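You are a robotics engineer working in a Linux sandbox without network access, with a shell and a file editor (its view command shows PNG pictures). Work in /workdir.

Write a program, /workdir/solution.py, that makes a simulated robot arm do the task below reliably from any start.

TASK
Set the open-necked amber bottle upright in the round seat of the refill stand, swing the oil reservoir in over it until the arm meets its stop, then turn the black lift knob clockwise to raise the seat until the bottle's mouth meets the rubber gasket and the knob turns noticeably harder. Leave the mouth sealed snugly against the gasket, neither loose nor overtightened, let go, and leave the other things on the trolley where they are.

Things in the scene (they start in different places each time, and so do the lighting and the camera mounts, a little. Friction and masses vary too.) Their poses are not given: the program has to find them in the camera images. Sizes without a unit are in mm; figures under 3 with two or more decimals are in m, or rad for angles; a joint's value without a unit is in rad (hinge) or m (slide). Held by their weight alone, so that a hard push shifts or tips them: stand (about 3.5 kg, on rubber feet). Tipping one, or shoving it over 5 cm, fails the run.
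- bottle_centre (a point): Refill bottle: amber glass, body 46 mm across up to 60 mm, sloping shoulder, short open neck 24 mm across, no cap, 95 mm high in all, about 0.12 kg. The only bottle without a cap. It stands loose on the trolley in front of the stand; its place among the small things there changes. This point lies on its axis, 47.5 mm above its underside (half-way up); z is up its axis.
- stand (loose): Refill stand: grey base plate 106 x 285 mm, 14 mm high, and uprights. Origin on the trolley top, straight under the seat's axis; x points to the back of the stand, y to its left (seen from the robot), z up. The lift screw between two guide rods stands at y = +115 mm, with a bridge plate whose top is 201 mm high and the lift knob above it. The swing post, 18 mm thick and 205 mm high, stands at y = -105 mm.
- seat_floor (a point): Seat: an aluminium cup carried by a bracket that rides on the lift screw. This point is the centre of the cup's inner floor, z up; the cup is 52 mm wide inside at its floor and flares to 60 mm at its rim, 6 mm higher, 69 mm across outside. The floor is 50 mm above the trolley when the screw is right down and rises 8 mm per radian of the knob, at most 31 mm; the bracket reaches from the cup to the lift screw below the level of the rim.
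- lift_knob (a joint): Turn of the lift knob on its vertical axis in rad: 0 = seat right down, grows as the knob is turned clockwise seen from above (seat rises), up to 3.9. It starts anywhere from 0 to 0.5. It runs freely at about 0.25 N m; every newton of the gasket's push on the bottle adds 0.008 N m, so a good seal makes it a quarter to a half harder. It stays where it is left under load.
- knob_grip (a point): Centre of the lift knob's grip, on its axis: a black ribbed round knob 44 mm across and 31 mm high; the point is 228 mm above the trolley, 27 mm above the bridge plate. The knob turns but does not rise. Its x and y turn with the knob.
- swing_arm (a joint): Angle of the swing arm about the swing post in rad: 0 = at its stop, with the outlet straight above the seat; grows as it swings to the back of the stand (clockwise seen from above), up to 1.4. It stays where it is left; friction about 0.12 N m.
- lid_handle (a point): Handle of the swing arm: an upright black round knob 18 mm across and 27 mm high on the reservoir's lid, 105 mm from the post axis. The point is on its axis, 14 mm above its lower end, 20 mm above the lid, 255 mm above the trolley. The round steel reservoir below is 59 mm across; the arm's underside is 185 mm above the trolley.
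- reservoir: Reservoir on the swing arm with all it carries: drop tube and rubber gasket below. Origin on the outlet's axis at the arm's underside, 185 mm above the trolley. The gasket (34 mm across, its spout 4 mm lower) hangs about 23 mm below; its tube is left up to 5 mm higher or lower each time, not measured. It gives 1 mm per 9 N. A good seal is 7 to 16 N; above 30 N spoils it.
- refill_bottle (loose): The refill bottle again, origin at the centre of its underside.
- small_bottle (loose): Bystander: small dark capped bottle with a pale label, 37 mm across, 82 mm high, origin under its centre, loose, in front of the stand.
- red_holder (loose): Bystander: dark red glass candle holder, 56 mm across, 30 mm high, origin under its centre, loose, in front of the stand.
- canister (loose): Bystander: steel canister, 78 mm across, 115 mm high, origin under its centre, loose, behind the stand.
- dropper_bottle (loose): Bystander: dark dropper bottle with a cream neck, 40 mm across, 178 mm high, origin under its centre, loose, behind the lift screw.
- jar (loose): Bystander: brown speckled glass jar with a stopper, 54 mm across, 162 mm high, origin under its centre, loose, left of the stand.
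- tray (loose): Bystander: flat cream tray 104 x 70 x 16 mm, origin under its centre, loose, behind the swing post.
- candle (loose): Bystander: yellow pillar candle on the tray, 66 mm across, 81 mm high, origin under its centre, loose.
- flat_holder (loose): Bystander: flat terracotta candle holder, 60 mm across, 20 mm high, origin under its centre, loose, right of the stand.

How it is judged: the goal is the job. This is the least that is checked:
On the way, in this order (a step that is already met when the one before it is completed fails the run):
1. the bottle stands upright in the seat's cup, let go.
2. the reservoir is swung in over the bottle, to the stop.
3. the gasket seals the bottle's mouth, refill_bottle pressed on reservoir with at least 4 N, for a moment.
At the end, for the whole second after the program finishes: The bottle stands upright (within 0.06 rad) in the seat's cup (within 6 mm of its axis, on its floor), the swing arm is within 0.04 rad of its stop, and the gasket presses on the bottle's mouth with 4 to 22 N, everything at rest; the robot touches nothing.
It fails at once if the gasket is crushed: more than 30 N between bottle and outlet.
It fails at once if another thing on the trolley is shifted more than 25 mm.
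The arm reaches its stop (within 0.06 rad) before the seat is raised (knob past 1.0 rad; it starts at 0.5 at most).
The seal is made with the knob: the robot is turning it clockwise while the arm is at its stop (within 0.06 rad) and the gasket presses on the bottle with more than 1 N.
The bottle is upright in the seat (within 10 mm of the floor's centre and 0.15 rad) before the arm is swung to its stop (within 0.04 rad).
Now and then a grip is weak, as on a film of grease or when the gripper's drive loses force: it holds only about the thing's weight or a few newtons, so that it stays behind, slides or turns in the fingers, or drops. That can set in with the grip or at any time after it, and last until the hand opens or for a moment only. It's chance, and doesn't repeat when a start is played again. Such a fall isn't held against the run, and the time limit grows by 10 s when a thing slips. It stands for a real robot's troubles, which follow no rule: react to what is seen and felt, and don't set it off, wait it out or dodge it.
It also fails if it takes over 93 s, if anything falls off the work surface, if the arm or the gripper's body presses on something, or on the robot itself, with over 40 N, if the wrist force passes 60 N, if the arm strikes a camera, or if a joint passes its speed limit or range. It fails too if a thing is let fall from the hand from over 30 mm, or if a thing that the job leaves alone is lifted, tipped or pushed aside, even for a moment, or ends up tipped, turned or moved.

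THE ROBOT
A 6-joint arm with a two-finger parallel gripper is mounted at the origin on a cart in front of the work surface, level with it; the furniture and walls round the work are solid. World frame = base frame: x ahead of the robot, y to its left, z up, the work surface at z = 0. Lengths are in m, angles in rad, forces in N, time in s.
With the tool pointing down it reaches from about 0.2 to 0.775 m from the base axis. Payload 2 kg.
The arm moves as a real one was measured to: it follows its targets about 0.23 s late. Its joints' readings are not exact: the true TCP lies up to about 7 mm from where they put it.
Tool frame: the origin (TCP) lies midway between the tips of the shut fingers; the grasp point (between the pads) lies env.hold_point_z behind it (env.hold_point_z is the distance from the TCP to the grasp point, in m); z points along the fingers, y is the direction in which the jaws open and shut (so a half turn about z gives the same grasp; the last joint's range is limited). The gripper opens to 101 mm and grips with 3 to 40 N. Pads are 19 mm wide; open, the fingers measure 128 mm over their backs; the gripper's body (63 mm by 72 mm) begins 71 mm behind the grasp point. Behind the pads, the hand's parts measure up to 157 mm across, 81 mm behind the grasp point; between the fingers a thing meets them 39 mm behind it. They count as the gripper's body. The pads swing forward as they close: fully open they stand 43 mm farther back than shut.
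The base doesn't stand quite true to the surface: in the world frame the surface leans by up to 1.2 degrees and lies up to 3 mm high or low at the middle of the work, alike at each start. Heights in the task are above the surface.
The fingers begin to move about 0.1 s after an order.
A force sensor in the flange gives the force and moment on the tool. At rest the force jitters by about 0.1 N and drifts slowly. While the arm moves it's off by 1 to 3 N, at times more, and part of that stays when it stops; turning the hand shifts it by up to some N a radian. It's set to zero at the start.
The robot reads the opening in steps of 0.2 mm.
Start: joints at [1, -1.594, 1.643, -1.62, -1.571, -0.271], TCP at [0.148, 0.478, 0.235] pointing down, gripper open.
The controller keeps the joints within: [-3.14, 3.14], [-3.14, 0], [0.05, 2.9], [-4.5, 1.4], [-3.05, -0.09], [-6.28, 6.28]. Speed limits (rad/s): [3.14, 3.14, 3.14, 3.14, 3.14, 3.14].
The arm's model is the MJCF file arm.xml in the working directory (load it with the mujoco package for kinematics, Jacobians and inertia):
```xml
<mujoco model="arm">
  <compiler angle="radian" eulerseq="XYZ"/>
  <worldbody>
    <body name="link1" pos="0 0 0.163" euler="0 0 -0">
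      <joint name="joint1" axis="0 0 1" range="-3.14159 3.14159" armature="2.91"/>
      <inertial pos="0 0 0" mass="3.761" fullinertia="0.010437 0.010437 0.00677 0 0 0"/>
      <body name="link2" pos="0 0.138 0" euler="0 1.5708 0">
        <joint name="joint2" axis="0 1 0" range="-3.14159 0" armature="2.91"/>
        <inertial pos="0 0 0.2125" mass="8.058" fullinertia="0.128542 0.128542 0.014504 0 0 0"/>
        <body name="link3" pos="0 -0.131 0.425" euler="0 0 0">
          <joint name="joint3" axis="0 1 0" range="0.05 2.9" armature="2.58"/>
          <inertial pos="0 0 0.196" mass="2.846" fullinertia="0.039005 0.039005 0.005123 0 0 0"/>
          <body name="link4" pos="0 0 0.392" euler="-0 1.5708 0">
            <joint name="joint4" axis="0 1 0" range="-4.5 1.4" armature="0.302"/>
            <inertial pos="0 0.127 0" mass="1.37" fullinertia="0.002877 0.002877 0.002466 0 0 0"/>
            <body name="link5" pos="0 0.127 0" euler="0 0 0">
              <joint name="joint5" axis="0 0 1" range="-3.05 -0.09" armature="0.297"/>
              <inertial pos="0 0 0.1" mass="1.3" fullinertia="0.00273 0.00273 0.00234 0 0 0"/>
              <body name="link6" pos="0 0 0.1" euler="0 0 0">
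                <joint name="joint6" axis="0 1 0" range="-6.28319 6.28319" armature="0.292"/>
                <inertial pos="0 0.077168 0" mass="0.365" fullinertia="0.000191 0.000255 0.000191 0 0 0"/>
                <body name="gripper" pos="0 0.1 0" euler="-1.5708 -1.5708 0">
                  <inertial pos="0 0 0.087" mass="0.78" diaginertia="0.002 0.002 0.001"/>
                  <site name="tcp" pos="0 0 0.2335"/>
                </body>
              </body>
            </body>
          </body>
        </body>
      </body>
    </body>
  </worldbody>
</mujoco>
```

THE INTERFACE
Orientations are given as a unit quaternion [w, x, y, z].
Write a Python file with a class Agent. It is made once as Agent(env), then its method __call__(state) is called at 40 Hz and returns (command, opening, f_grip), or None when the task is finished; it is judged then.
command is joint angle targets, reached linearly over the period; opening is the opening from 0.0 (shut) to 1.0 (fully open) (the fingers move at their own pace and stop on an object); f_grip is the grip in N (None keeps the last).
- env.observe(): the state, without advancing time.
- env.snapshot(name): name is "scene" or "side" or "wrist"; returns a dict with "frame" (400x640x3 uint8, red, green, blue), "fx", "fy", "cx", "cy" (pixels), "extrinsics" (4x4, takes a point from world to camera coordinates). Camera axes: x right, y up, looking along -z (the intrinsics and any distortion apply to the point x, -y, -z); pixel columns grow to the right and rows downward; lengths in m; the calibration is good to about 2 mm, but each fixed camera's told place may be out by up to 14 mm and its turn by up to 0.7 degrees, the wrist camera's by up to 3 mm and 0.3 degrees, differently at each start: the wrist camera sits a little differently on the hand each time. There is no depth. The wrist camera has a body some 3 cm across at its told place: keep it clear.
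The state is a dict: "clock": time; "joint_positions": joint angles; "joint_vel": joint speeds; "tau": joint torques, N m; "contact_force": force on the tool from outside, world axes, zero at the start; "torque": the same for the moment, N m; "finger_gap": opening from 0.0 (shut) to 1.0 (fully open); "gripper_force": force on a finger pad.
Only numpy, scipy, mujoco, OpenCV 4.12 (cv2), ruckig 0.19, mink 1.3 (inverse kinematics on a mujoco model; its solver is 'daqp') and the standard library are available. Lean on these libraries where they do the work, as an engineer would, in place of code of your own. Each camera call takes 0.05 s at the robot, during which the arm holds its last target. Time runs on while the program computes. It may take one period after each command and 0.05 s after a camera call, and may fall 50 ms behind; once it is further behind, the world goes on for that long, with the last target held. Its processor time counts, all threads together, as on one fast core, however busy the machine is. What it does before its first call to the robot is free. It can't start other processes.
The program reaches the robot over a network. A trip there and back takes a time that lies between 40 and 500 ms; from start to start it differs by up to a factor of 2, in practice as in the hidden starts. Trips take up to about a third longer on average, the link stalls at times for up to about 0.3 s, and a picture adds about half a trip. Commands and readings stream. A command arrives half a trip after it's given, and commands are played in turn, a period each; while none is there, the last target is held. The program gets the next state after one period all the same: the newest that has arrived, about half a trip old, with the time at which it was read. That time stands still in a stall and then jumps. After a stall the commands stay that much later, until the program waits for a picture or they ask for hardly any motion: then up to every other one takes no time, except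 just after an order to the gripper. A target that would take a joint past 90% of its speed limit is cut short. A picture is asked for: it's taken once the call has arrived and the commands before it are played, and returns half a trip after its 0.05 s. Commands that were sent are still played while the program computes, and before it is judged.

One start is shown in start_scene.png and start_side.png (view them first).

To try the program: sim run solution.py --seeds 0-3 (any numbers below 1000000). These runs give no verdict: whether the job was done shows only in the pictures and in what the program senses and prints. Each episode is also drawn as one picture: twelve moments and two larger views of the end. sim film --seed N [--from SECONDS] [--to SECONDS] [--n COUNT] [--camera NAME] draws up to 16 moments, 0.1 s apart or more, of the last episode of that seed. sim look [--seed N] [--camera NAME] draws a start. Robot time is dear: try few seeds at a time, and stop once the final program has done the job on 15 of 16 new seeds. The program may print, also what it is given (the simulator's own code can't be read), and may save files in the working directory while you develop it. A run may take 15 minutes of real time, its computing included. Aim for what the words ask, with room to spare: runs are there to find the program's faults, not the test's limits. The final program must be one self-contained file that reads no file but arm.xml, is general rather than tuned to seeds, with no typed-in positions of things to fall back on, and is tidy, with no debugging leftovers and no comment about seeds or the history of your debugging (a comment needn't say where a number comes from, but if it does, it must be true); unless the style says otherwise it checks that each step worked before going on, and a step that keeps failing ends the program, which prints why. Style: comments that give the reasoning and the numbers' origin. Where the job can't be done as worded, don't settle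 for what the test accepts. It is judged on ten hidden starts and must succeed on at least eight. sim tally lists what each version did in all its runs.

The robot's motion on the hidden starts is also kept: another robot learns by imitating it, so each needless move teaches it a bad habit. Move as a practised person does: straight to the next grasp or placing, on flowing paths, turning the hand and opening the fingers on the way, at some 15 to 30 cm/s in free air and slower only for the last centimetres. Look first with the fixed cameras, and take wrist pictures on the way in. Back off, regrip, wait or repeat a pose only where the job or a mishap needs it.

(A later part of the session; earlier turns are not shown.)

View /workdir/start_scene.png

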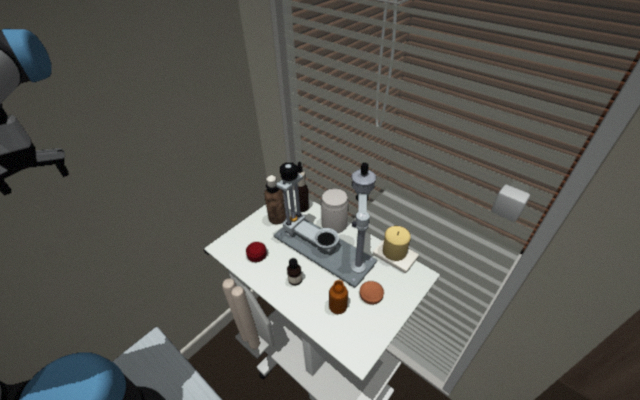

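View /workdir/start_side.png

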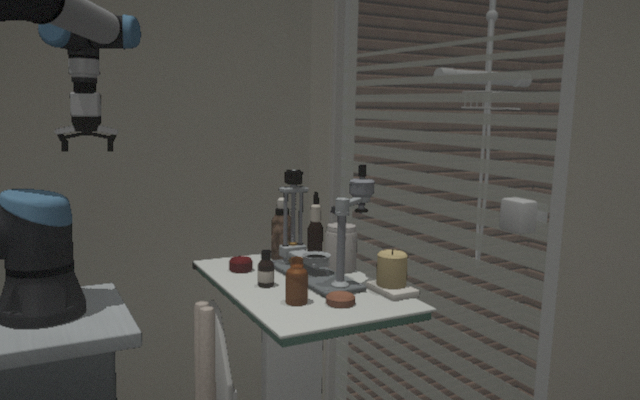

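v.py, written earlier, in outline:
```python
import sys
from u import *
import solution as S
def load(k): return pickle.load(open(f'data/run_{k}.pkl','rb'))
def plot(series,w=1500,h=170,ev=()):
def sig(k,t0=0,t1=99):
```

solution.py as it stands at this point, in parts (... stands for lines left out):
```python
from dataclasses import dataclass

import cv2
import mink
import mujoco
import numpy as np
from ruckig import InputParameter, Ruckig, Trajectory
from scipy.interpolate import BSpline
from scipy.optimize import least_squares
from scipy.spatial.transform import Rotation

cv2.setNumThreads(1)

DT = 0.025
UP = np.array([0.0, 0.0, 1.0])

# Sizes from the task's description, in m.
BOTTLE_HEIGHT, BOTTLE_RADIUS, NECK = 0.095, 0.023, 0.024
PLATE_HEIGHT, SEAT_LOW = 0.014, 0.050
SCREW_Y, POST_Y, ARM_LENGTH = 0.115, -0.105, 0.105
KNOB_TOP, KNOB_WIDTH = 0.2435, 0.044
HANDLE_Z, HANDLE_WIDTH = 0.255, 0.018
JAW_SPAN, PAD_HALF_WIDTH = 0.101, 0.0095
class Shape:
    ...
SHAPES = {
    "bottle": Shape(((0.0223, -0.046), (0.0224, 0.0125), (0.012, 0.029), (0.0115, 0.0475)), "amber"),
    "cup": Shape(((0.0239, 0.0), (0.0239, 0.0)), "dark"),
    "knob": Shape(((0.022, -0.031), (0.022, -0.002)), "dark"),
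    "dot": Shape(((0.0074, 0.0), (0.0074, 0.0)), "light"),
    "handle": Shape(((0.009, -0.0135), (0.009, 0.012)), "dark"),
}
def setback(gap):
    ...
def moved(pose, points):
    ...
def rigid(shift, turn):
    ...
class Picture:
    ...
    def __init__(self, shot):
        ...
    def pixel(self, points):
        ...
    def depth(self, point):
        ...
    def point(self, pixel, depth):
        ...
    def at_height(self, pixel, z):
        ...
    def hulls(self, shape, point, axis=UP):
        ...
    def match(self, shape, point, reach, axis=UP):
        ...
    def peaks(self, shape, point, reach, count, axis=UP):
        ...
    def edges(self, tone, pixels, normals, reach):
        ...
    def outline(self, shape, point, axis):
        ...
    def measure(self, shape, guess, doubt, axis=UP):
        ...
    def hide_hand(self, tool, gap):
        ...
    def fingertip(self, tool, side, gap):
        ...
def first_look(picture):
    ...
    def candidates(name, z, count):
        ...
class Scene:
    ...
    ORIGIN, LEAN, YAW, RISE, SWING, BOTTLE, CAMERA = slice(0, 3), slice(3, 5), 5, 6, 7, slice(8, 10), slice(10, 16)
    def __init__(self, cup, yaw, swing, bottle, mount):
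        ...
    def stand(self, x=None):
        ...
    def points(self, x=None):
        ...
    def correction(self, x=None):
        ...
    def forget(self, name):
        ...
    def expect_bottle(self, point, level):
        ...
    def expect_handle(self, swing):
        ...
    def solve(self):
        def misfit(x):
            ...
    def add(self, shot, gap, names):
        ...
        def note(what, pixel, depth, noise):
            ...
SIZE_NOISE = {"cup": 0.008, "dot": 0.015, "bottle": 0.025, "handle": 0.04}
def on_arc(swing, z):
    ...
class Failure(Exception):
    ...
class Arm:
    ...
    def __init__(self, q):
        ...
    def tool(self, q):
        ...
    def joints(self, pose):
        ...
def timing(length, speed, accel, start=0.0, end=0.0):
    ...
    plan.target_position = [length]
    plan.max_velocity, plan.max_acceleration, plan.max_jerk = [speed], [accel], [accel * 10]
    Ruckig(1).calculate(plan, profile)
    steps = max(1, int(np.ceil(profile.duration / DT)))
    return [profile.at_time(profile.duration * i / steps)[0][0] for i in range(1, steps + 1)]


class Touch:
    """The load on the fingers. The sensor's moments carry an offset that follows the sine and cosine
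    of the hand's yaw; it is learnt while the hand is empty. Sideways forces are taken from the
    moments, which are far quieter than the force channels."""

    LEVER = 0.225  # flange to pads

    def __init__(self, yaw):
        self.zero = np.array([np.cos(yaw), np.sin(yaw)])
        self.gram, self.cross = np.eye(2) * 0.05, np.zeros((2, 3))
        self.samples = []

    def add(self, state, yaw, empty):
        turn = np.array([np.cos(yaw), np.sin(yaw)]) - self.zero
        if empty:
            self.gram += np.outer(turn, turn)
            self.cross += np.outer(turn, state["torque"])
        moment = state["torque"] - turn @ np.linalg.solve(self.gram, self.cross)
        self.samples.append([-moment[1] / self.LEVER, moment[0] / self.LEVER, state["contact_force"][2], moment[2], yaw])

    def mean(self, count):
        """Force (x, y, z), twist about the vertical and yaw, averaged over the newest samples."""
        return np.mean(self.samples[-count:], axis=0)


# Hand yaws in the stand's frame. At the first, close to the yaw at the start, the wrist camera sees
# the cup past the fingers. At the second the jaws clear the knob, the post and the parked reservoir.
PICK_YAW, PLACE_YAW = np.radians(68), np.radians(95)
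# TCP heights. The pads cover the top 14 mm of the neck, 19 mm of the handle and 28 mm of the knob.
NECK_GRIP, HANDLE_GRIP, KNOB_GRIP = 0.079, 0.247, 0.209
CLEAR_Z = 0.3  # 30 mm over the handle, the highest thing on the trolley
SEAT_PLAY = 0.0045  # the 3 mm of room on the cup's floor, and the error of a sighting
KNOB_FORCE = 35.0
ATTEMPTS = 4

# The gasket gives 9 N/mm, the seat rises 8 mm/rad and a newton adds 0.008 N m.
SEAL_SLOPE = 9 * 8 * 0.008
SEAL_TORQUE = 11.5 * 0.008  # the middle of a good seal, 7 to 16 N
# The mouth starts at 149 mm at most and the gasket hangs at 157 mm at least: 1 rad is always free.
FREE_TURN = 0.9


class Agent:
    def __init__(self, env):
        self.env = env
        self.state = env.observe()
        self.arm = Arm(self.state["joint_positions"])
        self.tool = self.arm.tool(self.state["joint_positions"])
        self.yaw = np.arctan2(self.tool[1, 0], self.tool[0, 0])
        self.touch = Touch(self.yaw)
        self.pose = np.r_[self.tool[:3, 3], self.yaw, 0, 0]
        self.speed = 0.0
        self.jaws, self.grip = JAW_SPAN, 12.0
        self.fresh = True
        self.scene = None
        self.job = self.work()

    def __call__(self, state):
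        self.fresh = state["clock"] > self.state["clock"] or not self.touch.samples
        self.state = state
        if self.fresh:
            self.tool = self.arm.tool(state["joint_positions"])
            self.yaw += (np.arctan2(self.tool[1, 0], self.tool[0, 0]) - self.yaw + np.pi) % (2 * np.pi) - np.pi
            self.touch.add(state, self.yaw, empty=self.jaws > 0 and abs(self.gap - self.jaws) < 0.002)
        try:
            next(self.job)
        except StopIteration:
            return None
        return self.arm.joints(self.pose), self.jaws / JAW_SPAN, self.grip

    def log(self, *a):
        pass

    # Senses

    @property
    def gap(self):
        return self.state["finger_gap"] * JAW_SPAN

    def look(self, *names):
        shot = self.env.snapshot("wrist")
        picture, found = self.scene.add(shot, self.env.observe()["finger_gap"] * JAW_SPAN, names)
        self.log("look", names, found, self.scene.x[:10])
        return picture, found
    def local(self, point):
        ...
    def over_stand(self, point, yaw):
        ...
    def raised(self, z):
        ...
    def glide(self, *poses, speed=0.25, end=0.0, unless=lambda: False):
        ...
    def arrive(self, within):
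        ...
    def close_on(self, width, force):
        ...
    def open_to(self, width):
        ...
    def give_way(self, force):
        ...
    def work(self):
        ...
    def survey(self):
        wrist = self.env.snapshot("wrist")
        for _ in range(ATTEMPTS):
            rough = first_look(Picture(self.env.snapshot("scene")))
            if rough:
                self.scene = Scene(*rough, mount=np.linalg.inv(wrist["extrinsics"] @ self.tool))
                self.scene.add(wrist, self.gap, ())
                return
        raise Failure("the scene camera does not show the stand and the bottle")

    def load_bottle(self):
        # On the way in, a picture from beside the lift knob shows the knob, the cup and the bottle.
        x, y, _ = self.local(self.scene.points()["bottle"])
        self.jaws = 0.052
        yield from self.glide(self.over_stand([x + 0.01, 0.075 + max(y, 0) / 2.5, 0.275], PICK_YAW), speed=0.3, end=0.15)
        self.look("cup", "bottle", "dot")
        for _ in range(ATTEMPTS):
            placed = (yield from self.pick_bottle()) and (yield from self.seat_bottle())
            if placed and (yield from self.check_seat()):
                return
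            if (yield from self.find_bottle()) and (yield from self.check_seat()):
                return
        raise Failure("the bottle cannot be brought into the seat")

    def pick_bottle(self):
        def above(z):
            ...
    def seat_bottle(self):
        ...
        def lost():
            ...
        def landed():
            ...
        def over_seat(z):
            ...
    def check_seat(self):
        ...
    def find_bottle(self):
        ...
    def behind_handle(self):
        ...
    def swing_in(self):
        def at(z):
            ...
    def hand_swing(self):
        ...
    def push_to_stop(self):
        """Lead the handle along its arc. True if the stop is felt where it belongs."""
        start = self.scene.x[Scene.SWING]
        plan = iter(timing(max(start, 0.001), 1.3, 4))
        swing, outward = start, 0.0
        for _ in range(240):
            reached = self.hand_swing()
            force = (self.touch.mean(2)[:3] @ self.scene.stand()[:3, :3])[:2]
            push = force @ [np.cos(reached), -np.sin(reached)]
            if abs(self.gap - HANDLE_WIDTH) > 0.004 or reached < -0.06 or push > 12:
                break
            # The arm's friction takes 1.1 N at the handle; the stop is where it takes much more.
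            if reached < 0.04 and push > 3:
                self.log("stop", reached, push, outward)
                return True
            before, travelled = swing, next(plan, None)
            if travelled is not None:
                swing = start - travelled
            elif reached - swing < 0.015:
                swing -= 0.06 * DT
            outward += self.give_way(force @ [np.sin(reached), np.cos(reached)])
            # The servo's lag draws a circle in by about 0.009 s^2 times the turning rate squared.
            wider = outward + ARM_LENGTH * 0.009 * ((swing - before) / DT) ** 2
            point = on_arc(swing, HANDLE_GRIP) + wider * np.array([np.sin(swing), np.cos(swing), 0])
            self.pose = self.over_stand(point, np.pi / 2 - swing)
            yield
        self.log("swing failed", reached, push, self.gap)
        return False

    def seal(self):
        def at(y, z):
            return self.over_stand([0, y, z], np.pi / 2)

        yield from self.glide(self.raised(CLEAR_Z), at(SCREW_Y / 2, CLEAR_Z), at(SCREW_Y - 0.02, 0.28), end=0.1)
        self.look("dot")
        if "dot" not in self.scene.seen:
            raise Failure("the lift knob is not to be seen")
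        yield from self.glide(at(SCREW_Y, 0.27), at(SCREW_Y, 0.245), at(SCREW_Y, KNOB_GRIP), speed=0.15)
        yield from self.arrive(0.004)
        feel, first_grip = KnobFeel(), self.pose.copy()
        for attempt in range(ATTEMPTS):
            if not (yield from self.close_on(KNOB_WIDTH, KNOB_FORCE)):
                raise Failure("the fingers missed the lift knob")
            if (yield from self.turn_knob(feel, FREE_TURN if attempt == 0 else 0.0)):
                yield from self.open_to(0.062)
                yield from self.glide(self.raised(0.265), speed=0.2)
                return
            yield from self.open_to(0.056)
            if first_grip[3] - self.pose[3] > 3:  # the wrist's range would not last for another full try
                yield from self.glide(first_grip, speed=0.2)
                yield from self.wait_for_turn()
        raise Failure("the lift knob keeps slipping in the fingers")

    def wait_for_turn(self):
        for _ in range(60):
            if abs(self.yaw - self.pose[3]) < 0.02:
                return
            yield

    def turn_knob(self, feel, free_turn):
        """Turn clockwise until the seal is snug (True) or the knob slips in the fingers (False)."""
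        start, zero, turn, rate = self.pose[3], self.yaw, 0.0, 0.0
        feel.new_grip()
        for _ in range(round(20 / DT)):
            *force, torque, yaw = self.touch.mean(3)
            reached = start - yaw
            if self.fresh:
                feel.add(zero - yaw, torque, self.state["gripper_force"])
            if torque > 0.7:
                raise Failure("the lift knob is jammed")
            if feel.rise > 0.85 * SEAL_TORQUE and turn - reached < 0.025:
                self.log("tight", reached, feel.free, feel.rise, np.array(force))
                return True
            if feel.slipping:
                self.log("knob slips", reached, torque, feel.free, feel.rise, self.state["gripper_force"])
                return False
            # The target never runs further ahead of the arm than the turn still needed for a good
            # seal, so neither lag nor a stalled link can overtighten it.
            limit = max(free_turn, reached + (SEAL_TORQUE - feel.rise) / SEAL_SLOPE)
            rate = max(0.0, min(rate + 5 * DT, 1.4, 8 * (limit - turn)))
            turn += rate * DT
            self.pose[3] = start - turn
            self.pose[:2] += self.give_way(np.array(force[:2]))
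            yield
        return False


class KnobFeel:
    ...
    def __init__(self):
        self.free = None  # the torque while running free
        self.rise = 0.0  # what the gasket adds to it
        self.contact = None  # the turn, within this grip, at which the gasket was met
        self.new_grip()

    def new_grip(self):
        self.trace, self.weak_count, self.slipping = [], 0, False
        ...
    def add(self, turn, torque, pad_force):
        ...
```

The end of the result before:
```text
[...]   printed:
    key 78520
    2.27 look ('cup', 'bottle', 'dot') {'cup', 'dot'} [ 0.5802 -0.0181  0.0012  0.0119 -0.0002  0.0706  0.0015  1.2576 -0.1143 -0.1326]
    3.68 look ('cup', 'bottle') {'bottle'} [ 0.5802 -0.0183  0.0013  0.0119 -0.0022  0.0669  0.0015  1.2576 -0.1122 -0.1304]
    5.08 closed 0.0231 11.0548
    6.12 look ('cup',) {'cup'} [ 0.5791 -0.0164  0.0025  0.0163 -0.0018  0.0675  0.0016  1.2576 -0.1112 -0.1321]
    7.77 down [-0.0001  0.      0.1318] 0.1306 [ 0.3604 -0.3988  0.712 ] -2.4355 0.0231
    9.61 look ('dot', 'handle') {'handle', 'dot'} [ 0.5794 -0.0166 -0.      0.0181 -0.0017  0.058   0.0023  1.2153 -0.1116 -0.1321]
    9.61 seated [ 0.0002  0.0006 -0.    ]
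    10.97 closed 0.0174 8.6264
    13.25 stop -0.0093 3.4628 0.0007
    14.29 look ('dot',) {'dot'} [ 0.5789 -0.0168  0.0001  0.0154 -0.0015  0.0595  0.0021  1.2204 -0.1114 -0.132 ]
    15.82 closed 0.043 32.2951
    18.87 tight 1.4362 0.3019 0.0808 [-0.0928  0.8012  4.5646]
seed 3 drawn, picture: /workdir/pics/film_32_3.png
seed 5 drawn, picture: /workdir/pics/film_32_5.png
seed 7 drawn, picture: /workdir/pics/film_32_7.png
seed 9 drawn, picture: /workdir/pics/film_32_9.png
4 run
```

```bash
cd /workdir; python - <<'E'
from v import *
cv2.imwrite('pics/a.png',np.vstack([sig(96486,15,25)[170:],sig(58672,15,25)[340:850]]))
d=load(96486)
for r in d['rec']:
    s=r[0]
    if 15.4<s['clock']<16.4 or 18.9<s['clock']<19.6:print(f"{s['clock']:.2f} {r[4]:.3f} {s['torque'][2]:.3f} {s['finger_gap']*101:.1f} {s['gripper_force']:.1f}")
E
```

View /workdir/pics/a.png

```text
15.42 1.515 0.005 43.0 32.7
15.44 1.515 0.001 43.0 32.7
15.47 1.515 0.009 43.0 32.7
15.49 1.515 0.002 43.0 32.7
15.52 1.515 0.006 43.0 32.7
15.54 1.515 0.007 43.0 32.7
15.57 1.515 0.006 43.0 32.7
15.59 1.515 0.005 43.0 32.7
15.61 1.515 0.009 43.0 32.7
15.64 1.515 0.017 43.0 32.7
15.67 1.515 0.041 43.0 32.8
15.69 1.514 0.111 43.0 32.8
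15.72 1.513 0.247 43.0 32.8
15.74 1.511 0.314 43.0 32.7
15.77 1.507 0.316 43.0 32.7
15.79 1.501 0.316 43.0 32.7
15.82 1.494 0.317 43.0 32.7
15.84 1.484 0.302 43.0 32.7
15.87 1.473 0.317 43.0 32.7
15.89 1.458 0.328 43.0 32.7
15.92 1.442 0.328 43.0 32.7
15.94 1.422 0.336 43.0 32.7
15.97 1.401 0.365 43.0 32.8
15.99 1.377 0.346 43.0 32.8
16.02 1.351 0.343 43.0 32.8
16.04 1.324 0.356 43.0 32.8
16.07 1.286 0.347 43.0 32.8
16.09 1.266 0.350 43.0 32.8
16.12 1.235 0.359 43.0 32.8
16.14 1.203 0.380 43.0 32.8
16.17 1.171 0.368 43.0 32.8
16.18 1.150 0.360 43.0 32.8
16.23 1.094 0.361 43.0 32.8
16.24 1.072 0.384 43.0 32.8
16.27 1.027 0.331 43.0 32.8
16.29 1.004 0.345 43.0 32.8
16.32 0.970 0.347 43.0 32.8
16.34 0.936 0.362 43.0 32.8
16.36 0.914 0.346 43.0 32.8
16.39 0.872 0.342 43.0 32.8
18.92 0.170 0.224 43.0 32.6
18.93 0.165 0.234 43.0 32.6
18.97 0.155 0.226 43.0 32.6
18.99 0.147 0.240 43.0 32.6
19.02 0.140 0.235 43.0 32.6
19.04 0.132 0.240 43.0 32.6
19.07 0.122 0.232 43.0 32.6
19.09 0.117 0.226 43.0 32.6
19.11 0.113 0.223 43.0 32.6
19.14 0.103 0.226 43.0 32.6
19.17 0.095 0.230 43.0 32.6
19.18 0.090 0.226 43.0 32.6
19.22 0.081 0.203 43.0 32.6
19.24 0.073 0.194 43.0 32.6
19.27 0.066 0.213 43.0 32.6
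19.29 0.058 0.205 43.0 32.6
19.31 0.053 0.208 43.0 32.6
19.34 0.043 0.187 43.0 32.6
19.37 0.036 0.175 43.0 32.6
19.39 0.028 0.183 43.0 32.6
19.41 0.023 0.194 43.0 32.6
19.44 0.013 0.201 43.0 32.6
19.46 0.008 0.213 43.0 32.6
19.49 -0.001 0.195 43.0 32.6
19.51 -0.006 0.204 43.0 32.6
19.54 -0.016 0.187 43.0 32.6
19.57 -0.026 0.181 43.0 32.6
19.59 -0.031 0.187 43.0 32.6
```

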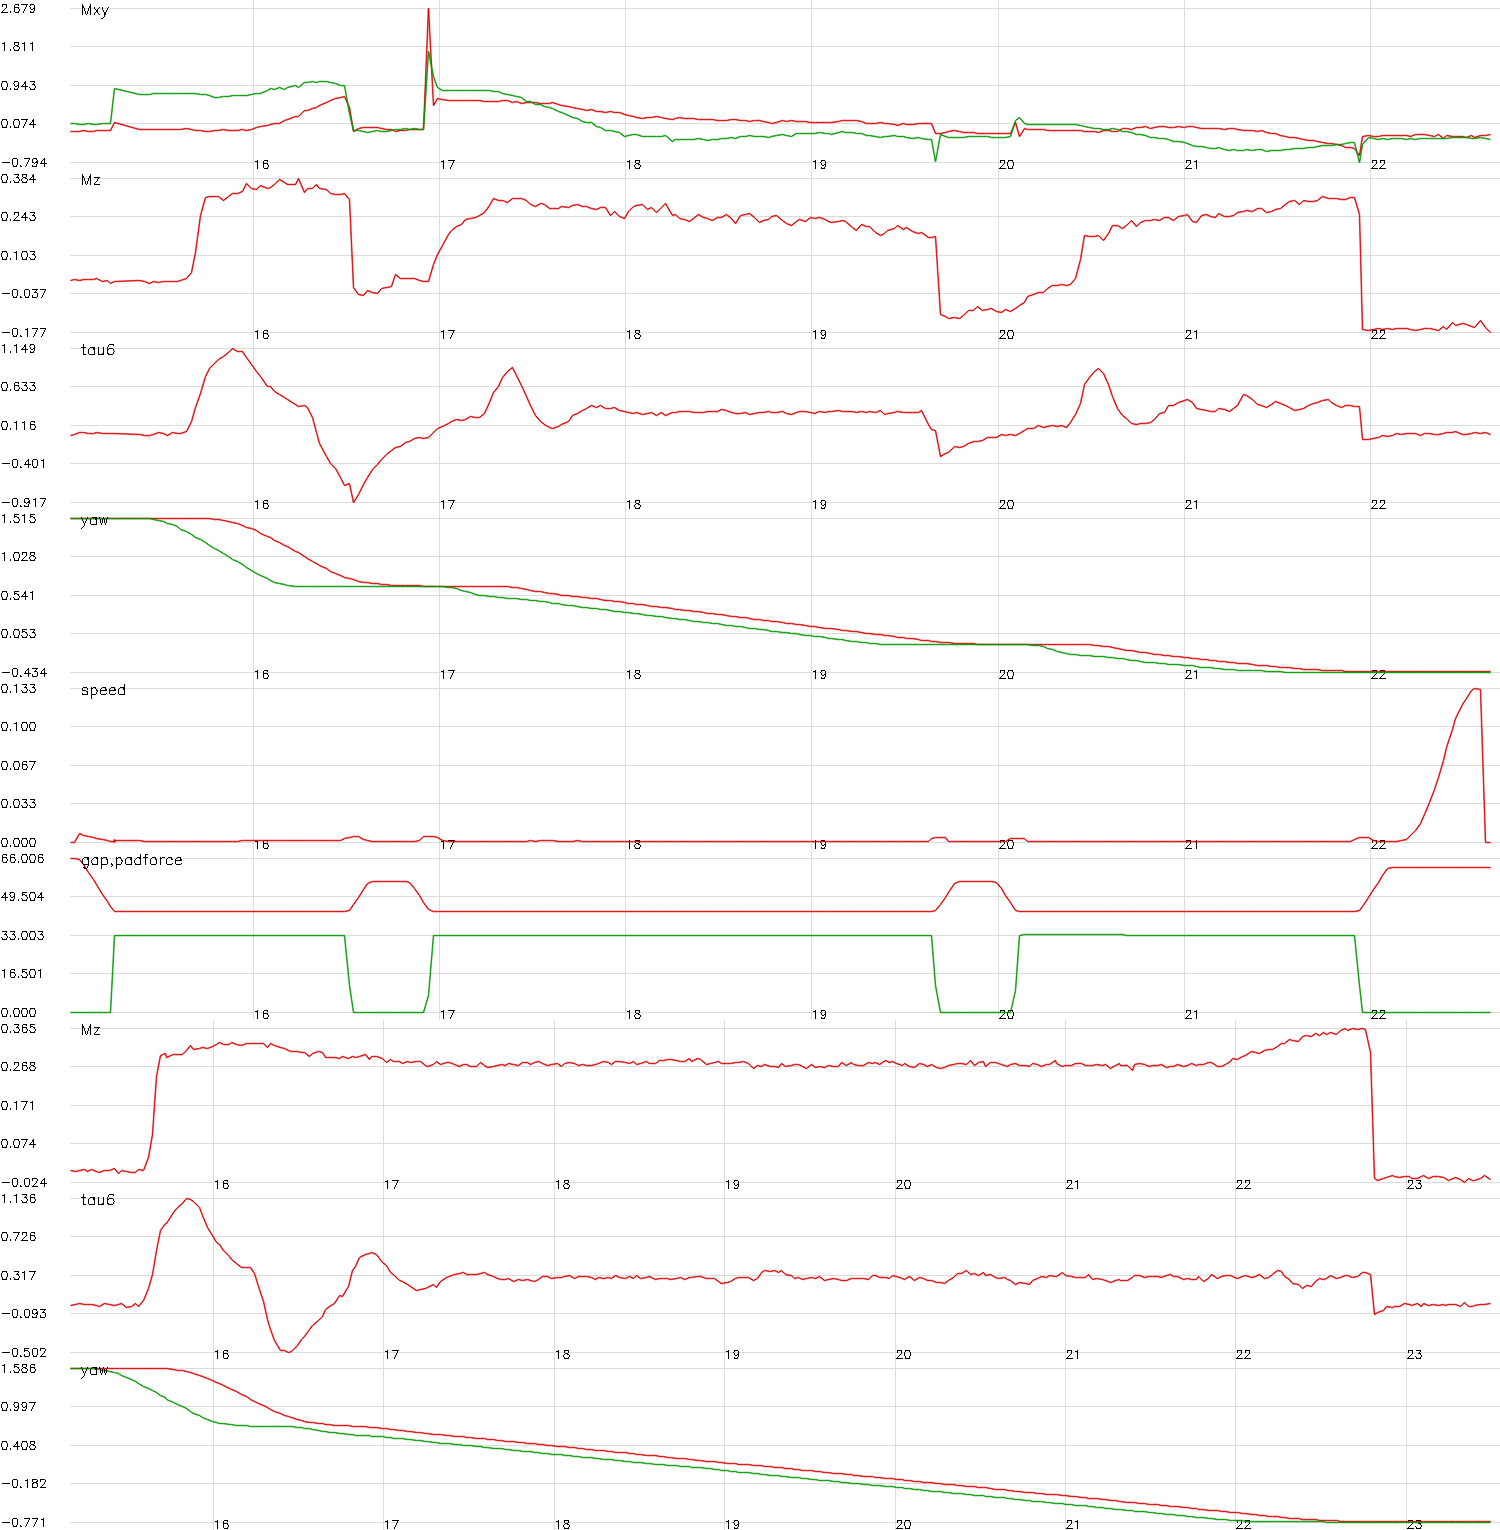

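```bash
cd /workdir; python - <<'E'
from v import *
ims=[]
for k in (96486,58672,58137,78520,40827,71841,75876,82055):
    d=load(k);R=d['rec'];g=lambda n:np.array([r[0][n] for r in R]);t=g('clock');u=np.r_[True,np.diff(t)>0]
    R=[r for r,a in zip(R,u) if a];t=g('clock');yaw=np.array([r[4] for r in R]);M=g('torque')[:,2];tau=g('tau')[:,5];v=g('joint_vel')[:,5];pf=g('gripper_force')
    n=6;cum=np.r_[0,np.cumsum((tau[1:]+tau[:-1])/2*np.diff(t))];T=t[n:]-t[:-n];ta=(cum[n:]-cum[:-n])/T;ac=(v[n:]-v[:-n])/T
    fr=(np.convolve(pf,np.ones(n+1),'valid')==0);I=np.sum((ta*ac)[fr])/np.sum(ac[fr]**2);res=ta-I*ac
    Mm=np.convolve(M,np.ones(n+1)/(n+1),'valid');ym=yaw[n//2:-n//2];kn=np.convolve(pf>25,np.ones(n+1),'valid')>n
    print(k,'I',round(I,3),'free resid',res[fr].std().round(4),res[fr&(abs(ac)<.3)].std().round(4),res[fr&(abs(ac)<.3)].mean().round(4))
    im=np.full((400,480,3),255,np.uint8);X=lambda y:int((2-y)/3*480);Y=lambda m:int(400-(m+.2)/.65*400)
    for m in np.arange(-.2,.5,.1):cv2.line(im,(0,Y(m)),(480,Y(m)),(210,210,210));cv2.putText(im,f'{m:.1f}',(0,Y(m)),0,.4,(0,0,0))
    for i in range(len(ym)):
        if fr[i]:cv2.circle(im,(X(ym[i]),Y(Mm[i])),1,(0,0,0))
        if kn[i]:cv2.circle(im,(X(ym[i]),Y(Mm[i])),1,(0,0,255));cv2.circle(im,(X(ym[i]),Y(res[i])),1,(255,0,0));cv2.circle(im,(X(ym[i]),Y(Mm[i]-res[i])),1,(0,160,0))
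    cv2.putText(im,str(k),(200,20),0,.6,(0,0,0));ims.append(im)
cv2.imwrite('pics/a.png',np.vstack([np.hstack(ims[:4]),np.hstack(ims[4:])]))
E
```

View /workdir/pics/a.png

```text
96486 I 0.202 free resid 0.0182 0.0076 0.0008
58672 I 0.209 free resid 0.0099 0.0073 -0.0002
58137 I 0.21 free resid 0.0164 0.0092 0.0009
78520 I 0.208 free resid 0.0132 0.007 0.0016
40827 I 0.21 free resid 0.0134 0.0078 0.0019
71841 I 0.211 free resid 0.0134 0.0091 0.0027
75876 I 0.209 free resid 0.0131 0.0066 0.0011
82055 I 0.208 free resid 0.0113 0.0099 0.0012
```

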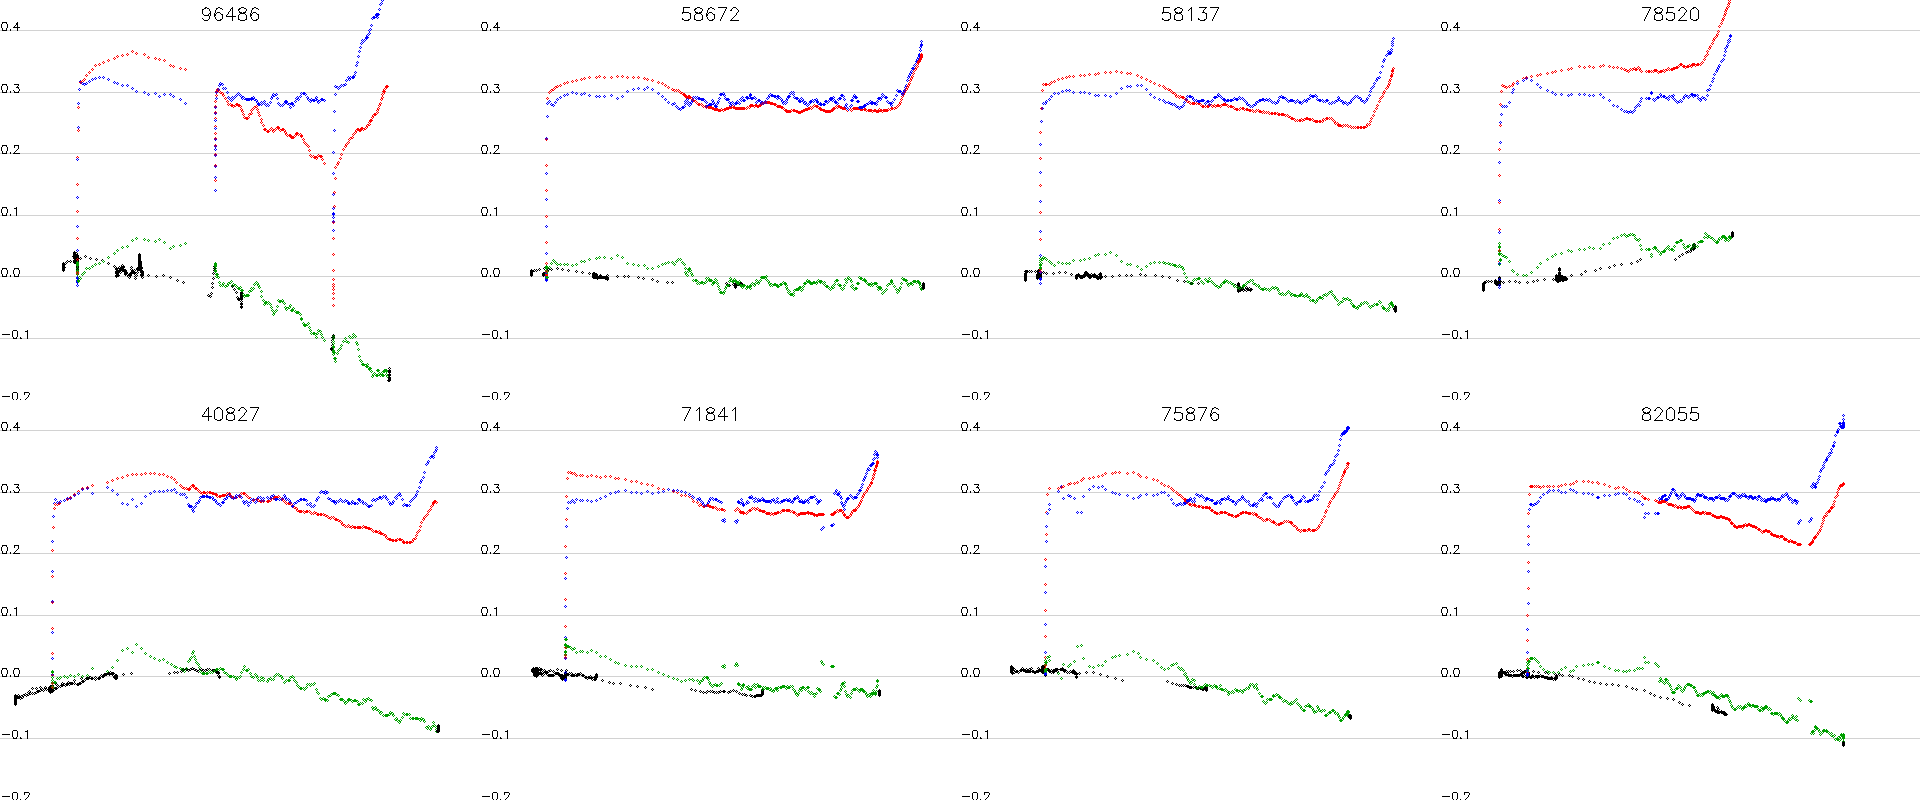

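```bash
cd /workdir; python - <<'E'
s=open('ctl.py').read()
def rep(a,b,new):
    global s
    i=s.index(a);j=s.index(b,i) if b else len(s);s=s[:i]+new+s[j:]
rep('class Touch','# Hand yaws','''class Touch:
    """The force on the fingers. Its sideways part is taken from the sensor's moments, which are far
    quieter than its forces. Their offset follows the sine and cosine of the hand's yaw, and is
    learnt while the hand is empty."""

    LEVER = 0.225  # flange to pads

    def __init__(self, yaw):
        self.zero = np.exp(1j * yaw)
        self.gram, self.cross = 0.05, 0j
        self.samples = []

    def add(self, state, yaw, empty):
        turn, moment = np.exp(1j * yaw) - self.zero, complex(*state["torque"][:2])
        if empty:
            self.gram += abs(turn) ** 2
            self.cross += moment * turn.conjugate()
        moment -= turn * self.cross / self.gram
        self.samples.append([-moment.imag / self.LEVER, moment.real / self.LEVER, state["contact_force"][2]])

    def mean(self, count):
        return np.mean(self.samples[-count:], axis=0)


class KnobFeel:
    """Reads the knob's torque against its turn: level while it runs free, a ramp once the gasket is
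    met, a fall when the fingers slip. The torque is the last joint's, less what accelerates the
    joint; the flange sensor's reading drifts by more than a whole seal as the hand turns."""

    INERTIA = 0.21  # kg m^2, measured while the empty hand turns
    WINDOW = 7

    def __init__(self):
        self.free = KNOB_TORQUE  # the torque while running free
        self.rise = 0.0  # what the gasket adds to it
        self.contact = None  # the turn, within this grip, at which the gasket was met
        self.new_grip()

    def new_grip(self):
        self.samples, self.trace, self.rises = [], [], [self.rise]
        self.turn, self.torque, self.weak_count, self.slipping = 0.0, 0.0, 0, False
        if self.contact is not None:
            self.contact = 0.0

    def add(self, state, turn):
        self.samples.append((state["clock"], turn, state["tau"][5], state["joint_vel"][5]))
        clock, turn, tau, rate = np.transpose(self.samples[-self.WINDOW:])
        # No reading while the pads are taking up the load, nor across a gap in the stream.
        if len(clock) < self.WINDOW or turn[0] < 0.01 or np.diff(clock).max() > 0.07:
            return
        self.turn = turn.mean()
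        self.torque = (trapezoid(tau, clock) - self.INERTIA * (rate[-1] - rate[0])) / (clock[-1] - clock[0])
        if self.torque < 0.75 * self.free or state["gripper_force"] < KNOB_FORCE / 3:
            # The knob stays where it was when the fingers began to slip.
            self.rise = max(self.rises[-self.WINDOW - 1:]) if self.contact is not None else 0.0
            self.weak_count += 1
            self.slipping = self.weak_count > 8
            return
        self.weak_count = 0
        if self.contact is None:
            self.trace.append((self.turn, self.torque))
            behind = [m for t, m in self.trace if self.turn - 0.7 < t < self.turn - 0.12]
            if len(behind) > 4:
                # Less than the stated torque is more likely a dragging grip than an easy knob.
                self.free = max(np.median(behind), KNOB_TORQUE)
        self.rise = max(self.torque - self.free, 0.0)
        self.rises.append(self.rise)
        if self.contact is None:
            if self.rise > 0.035 and self.may_touch:
                self.contact = self.turn - self.rise / SEAL_SLOPE
            self.slipping = self.turn > 3.2  # from the lowest seat to the highest gasket is 2.75 rad
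        elif max(self.rises[-2 * self.WINDOW:]) < 0.02:
            self.contact = None  # only a jolt
        elif self.turn - self.contact > 0.35:  # twice the 0.16 rad from touch to seal: no ramp
            self.contact, self.slipping = None, True


''')
s=s.replace("if self.rise > 0.035 and self.may_touch:","if self.rise > 0.035 and self.turn > self.clear:")
s=s.replace('''        self.new_grip()

    def new_grip(self):
''','''        self.new_grip(FREE_TURN)

    def new_grip(self, clear=0.0):
        """`clear` is the turn that is sure to be free."""
        self.clear = clear
''')
rep("    def turn_knob",None,'''    def turn_knob(self, feel):
        """Turn clockwise until the seal is snug (True) or the knob slips in the fingers (False)."""
        start, turn, rate = self.pose[3], 0.0, 0.0
        for _ in range(round(20 / DT)):
            if self.fresh:
                feel.add(self.state, start - self.yaw)
            if feel.torque > 3 * KNOB_TORQUE:
                raise Failure("the lift knob is jammed")
            if feel.contact is not None and feel.rise > 0.8 * SEAL_TORQUE and turn - feel.turn < 0.03:
                self.log("tight", feel.turn, feel.free, feel.rise, self.touch.mean(3))
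                return True
            if feel.slipping:
                self.log("knob slips", feel.turn, feel.torque, feel.free, feel.rise, self.state["gripper_force"])
                return False
            # The target never runs further ahead of the last reading than the turn still needed for
            # a good seal, so neither the arm's lag nor a stalled link can overtighten it.
            needed = (SEAL_TORQUE - feel.rise) / SEAL_SLOPE if feel.rise > 0.02 else 0.2
            room = max(feel.clear + 0.1, feel.turn + needed) - turn
            brisk = np.sqrt(FEELING_RATE ** 2 + 2 * 3 * max(feel.clear - 0.1 - turn, 0))
            rate = min(rate + 5 * DT, 1.4, brisk, np.sqrt(2 * 5 * max(room, 0)), max(room, 0) / DT)
            turn += rate * DT
            self.pose[3] = start - turn
            self.pose[:2] += self.give_way(self.touch.mean(3)[:2])
            yield
        return False
''')
s=s.replace("for attempt in range(ATTEMPTS):","for _ in range(ATTEMPTS):").replace("self.turn_knob(feel, FREE_TURN if attempt == 0 else 0.0)","self.turn_knob(feel)")
s=s.replace('''                yield from self.wait_for_turn()
''','''            yield from self.wait_for_turn()
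            feel.new_grip()
''').replace("if abs(self.yaw - self.pose[3]) < 0.02:","if abs(self.yaw - self.pose[3]) < 0.005:")
s=s.replace("FREE_TURN = 0.9\n","FREE_TURN = 0.95\nFEELING_RATE = 0.38  # rad/s: the 0.16 rad of a seal in the 0.4 s that it takes to feel and to stop\n").replace("SEAL_SLOPE = 9","KNOB_TORQUE = 0.25\nSEAL_SLOPE = 9")
s=s.replace("(self.touch.mean(2)[:3] @","(self.touch.mean(2) @")
open('ctl.py','w').write(s)
s=open('per.py').read().replace('from scipy.interpolate','from scipy.integrate import trapezoid\nfrom scipy.interpolate').replace('from scipy.spatial.transform import Rotation\n','');open('per.py','w').write(s)
E
cat per.py ctl.py > solution.py
cat > knobsim.py <<'E'
import numpy as np, solution as S, sys
def run(seed,weak):
    r=np.random.default_rng(seed);A=S.Agent.__new__(S.Agent);A.pose=np.zeros(6);A.yaw=0;A.fresh=True;A.log=lambda*a:ev.append(a[0]);ev=[]
    A.touch=type('T',(),{'mean':lambda s,n:np.zeros(3)})()
    c=r.uniform(1,2.75);fr=r.uniform(.24,.32);half=r.uniform(.02,.09);h=.005
    wk=dict(t=r.choice([0,r.uniform(0,6),1.2+(c-1)/.38+r.uniform(-.2,.5)]),d=r.choice([99,r.uniform(.1,.8)]),cap=r.uniform(.03,.25)) if weak else dict(t=999,d=0,cap=9)
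    G=dict(closed=False);feel=S.KnobFeel()
    def job():
        for a in range(4):
            G['closed']=True
            for _ in range(6):yield
            ok=yield from A.turn_knob(feel)
            for _ in range(6):yield
            G['closed']=False
            if wk['t']<t:wk['t']=999
            if ok:return
            yield from A.wait_for_turn();feel.new_grip()
        ev.append('FAIL')
    t=0;a=q=v=k=0;cmds=[(0,0)];hist=[(0,0,0,0)];stall=-1;last=-1;wind=0;peak=0;cmd=0;g=job();arr=0
    while t<60:
        if t>stall and r.random()<.006:stall=t+r.uniform(.1,.3)
        if t>stall:st=[x for x in hist[-40:] if x[0]<=max(t-half,0)][-1]
        A.fresh=st[0]>last;last=st[0];A.yaw=-st[1];A.state=dict(clock=st[0],tau=[0]*5+[st[3]],joint_vel=[0]*5+[st[2]],gripper_force=33)
        try:next(g)
        except StopIteration:break
        arr=max(max(t,stall)+half+.06,arr+(.025 if abs(cmds[-1][1]+A.pose[3])>1e-3 else .0125));cmds.append((arr,-A.pose[3]))
        for _ in range(5):
            t+=h;cmd=np.interp(t,*np.transpose(cmds[-30:]));a+=(cmd-a)*h/.115;vn=(a-q)/.065;acc=(vn-v)/h;v=vn;q+=v*h
            load=fr+.012*v+.576*max(k-c,0);cap=wk['cap'] if wk['t']<=t<wk['t']+wk['d'] else 1.2
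            if G['closed']:
                wind+=v*h*60
                if cap<load:wind=min(wind,cap)
                elif wind>load:k+=(wind-load)/60;wind=load
            else:wind=0
            hist.append((t,q,v+r.normal()*.001,wind+.21*acc+r.normal()*.016))
    return 72*max(k-c,0),t,ev,wk,c,fr
for weak in(0,1):
    R=[run(i,weak) for i in range(200)];F=np.array([x[0] for x in R])
    print(weak,np.percentile(F,[0,2,10,50,90,98,100]).round(1),'time',np.mean([x[1] for x in R]).round(1),'regrips',np.mean([len(x[2])>1 for x in R]))
    for x in R:
        if not 6<x[0]<18 or 'FAIL' in x[2]:print(x)
E
python knobsim.py
```

```text
0 [11.5 11.9 12.5 15.  16.7 17.4 18.4] time 5.3 regrips 0.0
(np.float64(18.37271590987446), 5.8499999999998975, ['tight'], {'t': 999, 'd': 0, 'cap': 9}, 2.0285575276661376, 0.30608529345590685)
1 [ 0.   0.   0.  13.9 16.1 17.9 21.4] time 7.1 regrips 0.655
(0, 10.17500000000019, ['knob slips', 'knob slips', 'knob slips', 'knob slips', 'FAIL'], {'t': 999, 'd': np.float64(99.0), 'cap': 0.06839611955168626}, 2.6503481847516435, 0.28090620422514895)
(0, 9.27500000000005, ['knob slips', 'knob slips', 'knob slips', 'knob slips', 'FAIL'], {'t': 999, 'd': np.float64(99.0), 'cap': 0.039960542658537934}, 2.408755116554415, 0.30463526317891954)
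(0, 2.724999999999964, ['knob slips', 'tight'], {'t': 999, 'd': np.float64(99.0), 'cap': 0.11200475867965767}, 1.5722014840597311, 0.318982147467034)
(0, 9.550000000000093, ['knob slips', 'knob slips', 'knob slips', 'knob slips', 'FAIL'], {'t': 999, 'd': np.float64(0.3963836206518293), 'cap': 0.0547286783364153}, 2.3669557804305743, 0.28846776236567745)
(0, 9.950000000000156, ['knob slips', 'tight'], {'t': 999, 'd': np.float64(99.0), 'cap': 0.2391934922712182}, 2.490709387968776, 0.3107914363261491)
(0, 9.875000000000144, ['knob slips', 'knob slips', 'knob slips', 'knob slips', 'FAIL'], {'t': 999, 'd': np.float64(99.0), 'cap': 0.14947294962777524}, 1.7763739146846675, 0.28547929535396455)
(0, 8.224999999999886, ['knob slips', 'knob slips', 'knob slips', 'knob slips', 'FAIL'], {'t': 999, 'd': np.float64(99.0), 'cap': 0.16254997986926142}, 2.669764430183508, 0.30143456725084794)
(np.float64(21.435744314827957), 7.449999999999863, ['knob slips', 'tight'], {'t': 999, 'd': np.float64(0.6572793131220314), 'cap': 0.16084610095499088}, 2.002978649658135, 0.2822792916136162)
(np.float64(20.544049306220536), 9.775000000000128, ['knob slips', 'tight'], {'t': 999, 'd': np.float64(99.0), 'cap': 0.24906598682218617}, 1.6349948364832385, 0.2874573808135786)
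(np.float64(18.752967829777603), 9.625000000000105, ['knob slips', 'tight'], {'t': 999, 'd': np.float64(99.0), 'cap': 0.10903973119229492}, 2.270720587436195, 0.24135222515829144)
(0, 15.550000000001031, ['knob slips', 'knob slips', 'knob slips', 'tight'], {'t': 999, 'd': np.float64(99.0), 'cap': 0.24398315266452525}, 2.0285575276661376, 0.30608529345590685)
(np.float64(19.5616687239865), 7.049999999999872, ['knob slips', 'tight'], {'t': 999, 'd': np.float64(0.4812443432808996), 'cap': 0.1262314682160504}, 2.0156516566274307, 0.28214816286555566)
(0, 10.625000000000261, ['knob slips', 'knob slips', 'knob slips', 'knob slips', 'FAIL'], {'t': 999, 'd': np.float64(99.0), 'cap': 0.07431060493593963}, 1.4434739355152797, 0.28220310685171407)
(0, 9.625000000000105, ['knob slips', 'tight'], {'t': 999, 'd': np.float64(99.0), 'cap': 0.2426838774974742}, 2.411080141025617, 0.31884186449407403)
(0, 7.974999999999852, ['knob slips', 'knob slips', 'knob slips', 'knob slips', 'FAIL'], {'t': 999, 'd': np.float64(99.0), 'cap': 0.14046562817842667}, 1.99882375322681, 0.30268314478953895)
(0, 16.600000000000982, ['knob slips', 'knob slips', 'knob slips', 'knob slips', 'FAIL'], {'t': 999, 'd': np.float64(99.0), 'cap': 0.20121686786955906}, 1.9475488879338876, 0.31306459732461067)
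(0, 8.849999999999984, ['knob slips', 'knob slips', 'knob slips', 'knob slips', 'FAIL'], {'t': 999, 'd': np.float64(99.0), 'cap': 0.0400786358919816}, 2.6513971967706413, 0.3081064733813623)
(0, 2.9999999999999583, ['knob slips', 'tight'], {'t': 999, 'd': np.float64(99.0), 'cap': 0.14890623357432395}, 2.1168418338027033, 0.31931678203850067)
(0, 9.750000000000124, ['knob slips', 'knob slips', 'knob slips', 'knob slips', 'FAIL'], {'t': 999, 'd': np.float64(99.0), 'cap': 0.14085497718933013}, 1.9515489356061138, 0.30731270764637986)
(0, 3.3999999999999497, ['knob slips', 'tight'], {'t': 999, 'd': np.float64(99.0), 'cap': 0.0876177458685717}, 1.203803272763397, 0.307532285838859)
(0, 8.524999999999933, ['knob slips', 'knob slips', 'knob slips', 'knob slips', 'FAIL'], {'t': 999, 'd': np.float64(99.0), 'cap': 0.12014248770166214}, 2.2290915423303654, 0.2882967257172279)
(0, 13.425000000000699, ['knob slips', 'knob slips', 'tight'], {'t': 999, 'd': np.float64(99.0), 'cap': 0.23418822016162125}, 2.6287068780940457, 0.31500495334415457)
(0, 9.375000000000066, ['knob slips', 'knob slips', 'knob slips', 'knob slips', 'FAIL'], {'t': 999, 'd': np.float64(99.0), 'cap': 0.0336692393761566}, 2.6734206989055673, 0.29856897699822027)
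(0, 9.52500000000009, ['knob slips', 'tight'], {'t': 999, 'd': np.float64(99.0), 'cap': 0.23687319194970355}, 1.010808132945154, 0.315340648593252)
(np.float64(5.623803421963537), 15.47500000000102, ['knob slips', 'knob slips', 'knob slips', 'knob slips', 'FAIL'], {'t': 999, 'd': np.float64(99.0), 'cap': 0.22207068226285026}, 2.7065147193301486, 0.28097642533555983)
(0, 15.375000000001004, ['knob slips', 'knob slips', 'knob slips', 'knob slips', 'FAIL'], {'t': 999, 'd': np.float64(99.0), 'cap': 0.2300385854147387}, 2.4173968918708866, 0.2861121754615713)
(0, 9.475000000000081, ['knob slips', 'knob slips', 'knob slips', 'knob slips', 'FAIL'], {'t': 999, 'd': np.float64(99.0), 'cap': 0.18733824657945367}, 1.8338753880425287, 0.30098321386714727)
(0, 2.599999999999967, ['knob slips', 'tight'], {'t': 999, 'd': np.float64(99.0), 'cap': 0.15360023101749182}, 1.2979014216887201, 0.31384702221955396)
(0, 7.59999999999986, ['knob slips', 'knob slips', 'knob slips', 'knob slips', 'FAIL'], {'t': 999, 'd': np.float64(99.0), 'cap': 0.07984785294702676}, 1.9857400172185404, 0.2821076807014662)
(0, 17.800000000000743, ['knob slips', 'knob slips', 'knob slips', 'knob slips', 'FAIL'], {'t': 999, 'd': np.float64(99.0), 'cap': 0.22322896508913487}, 2.6066216751279088, 0.31523148445672927)
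```

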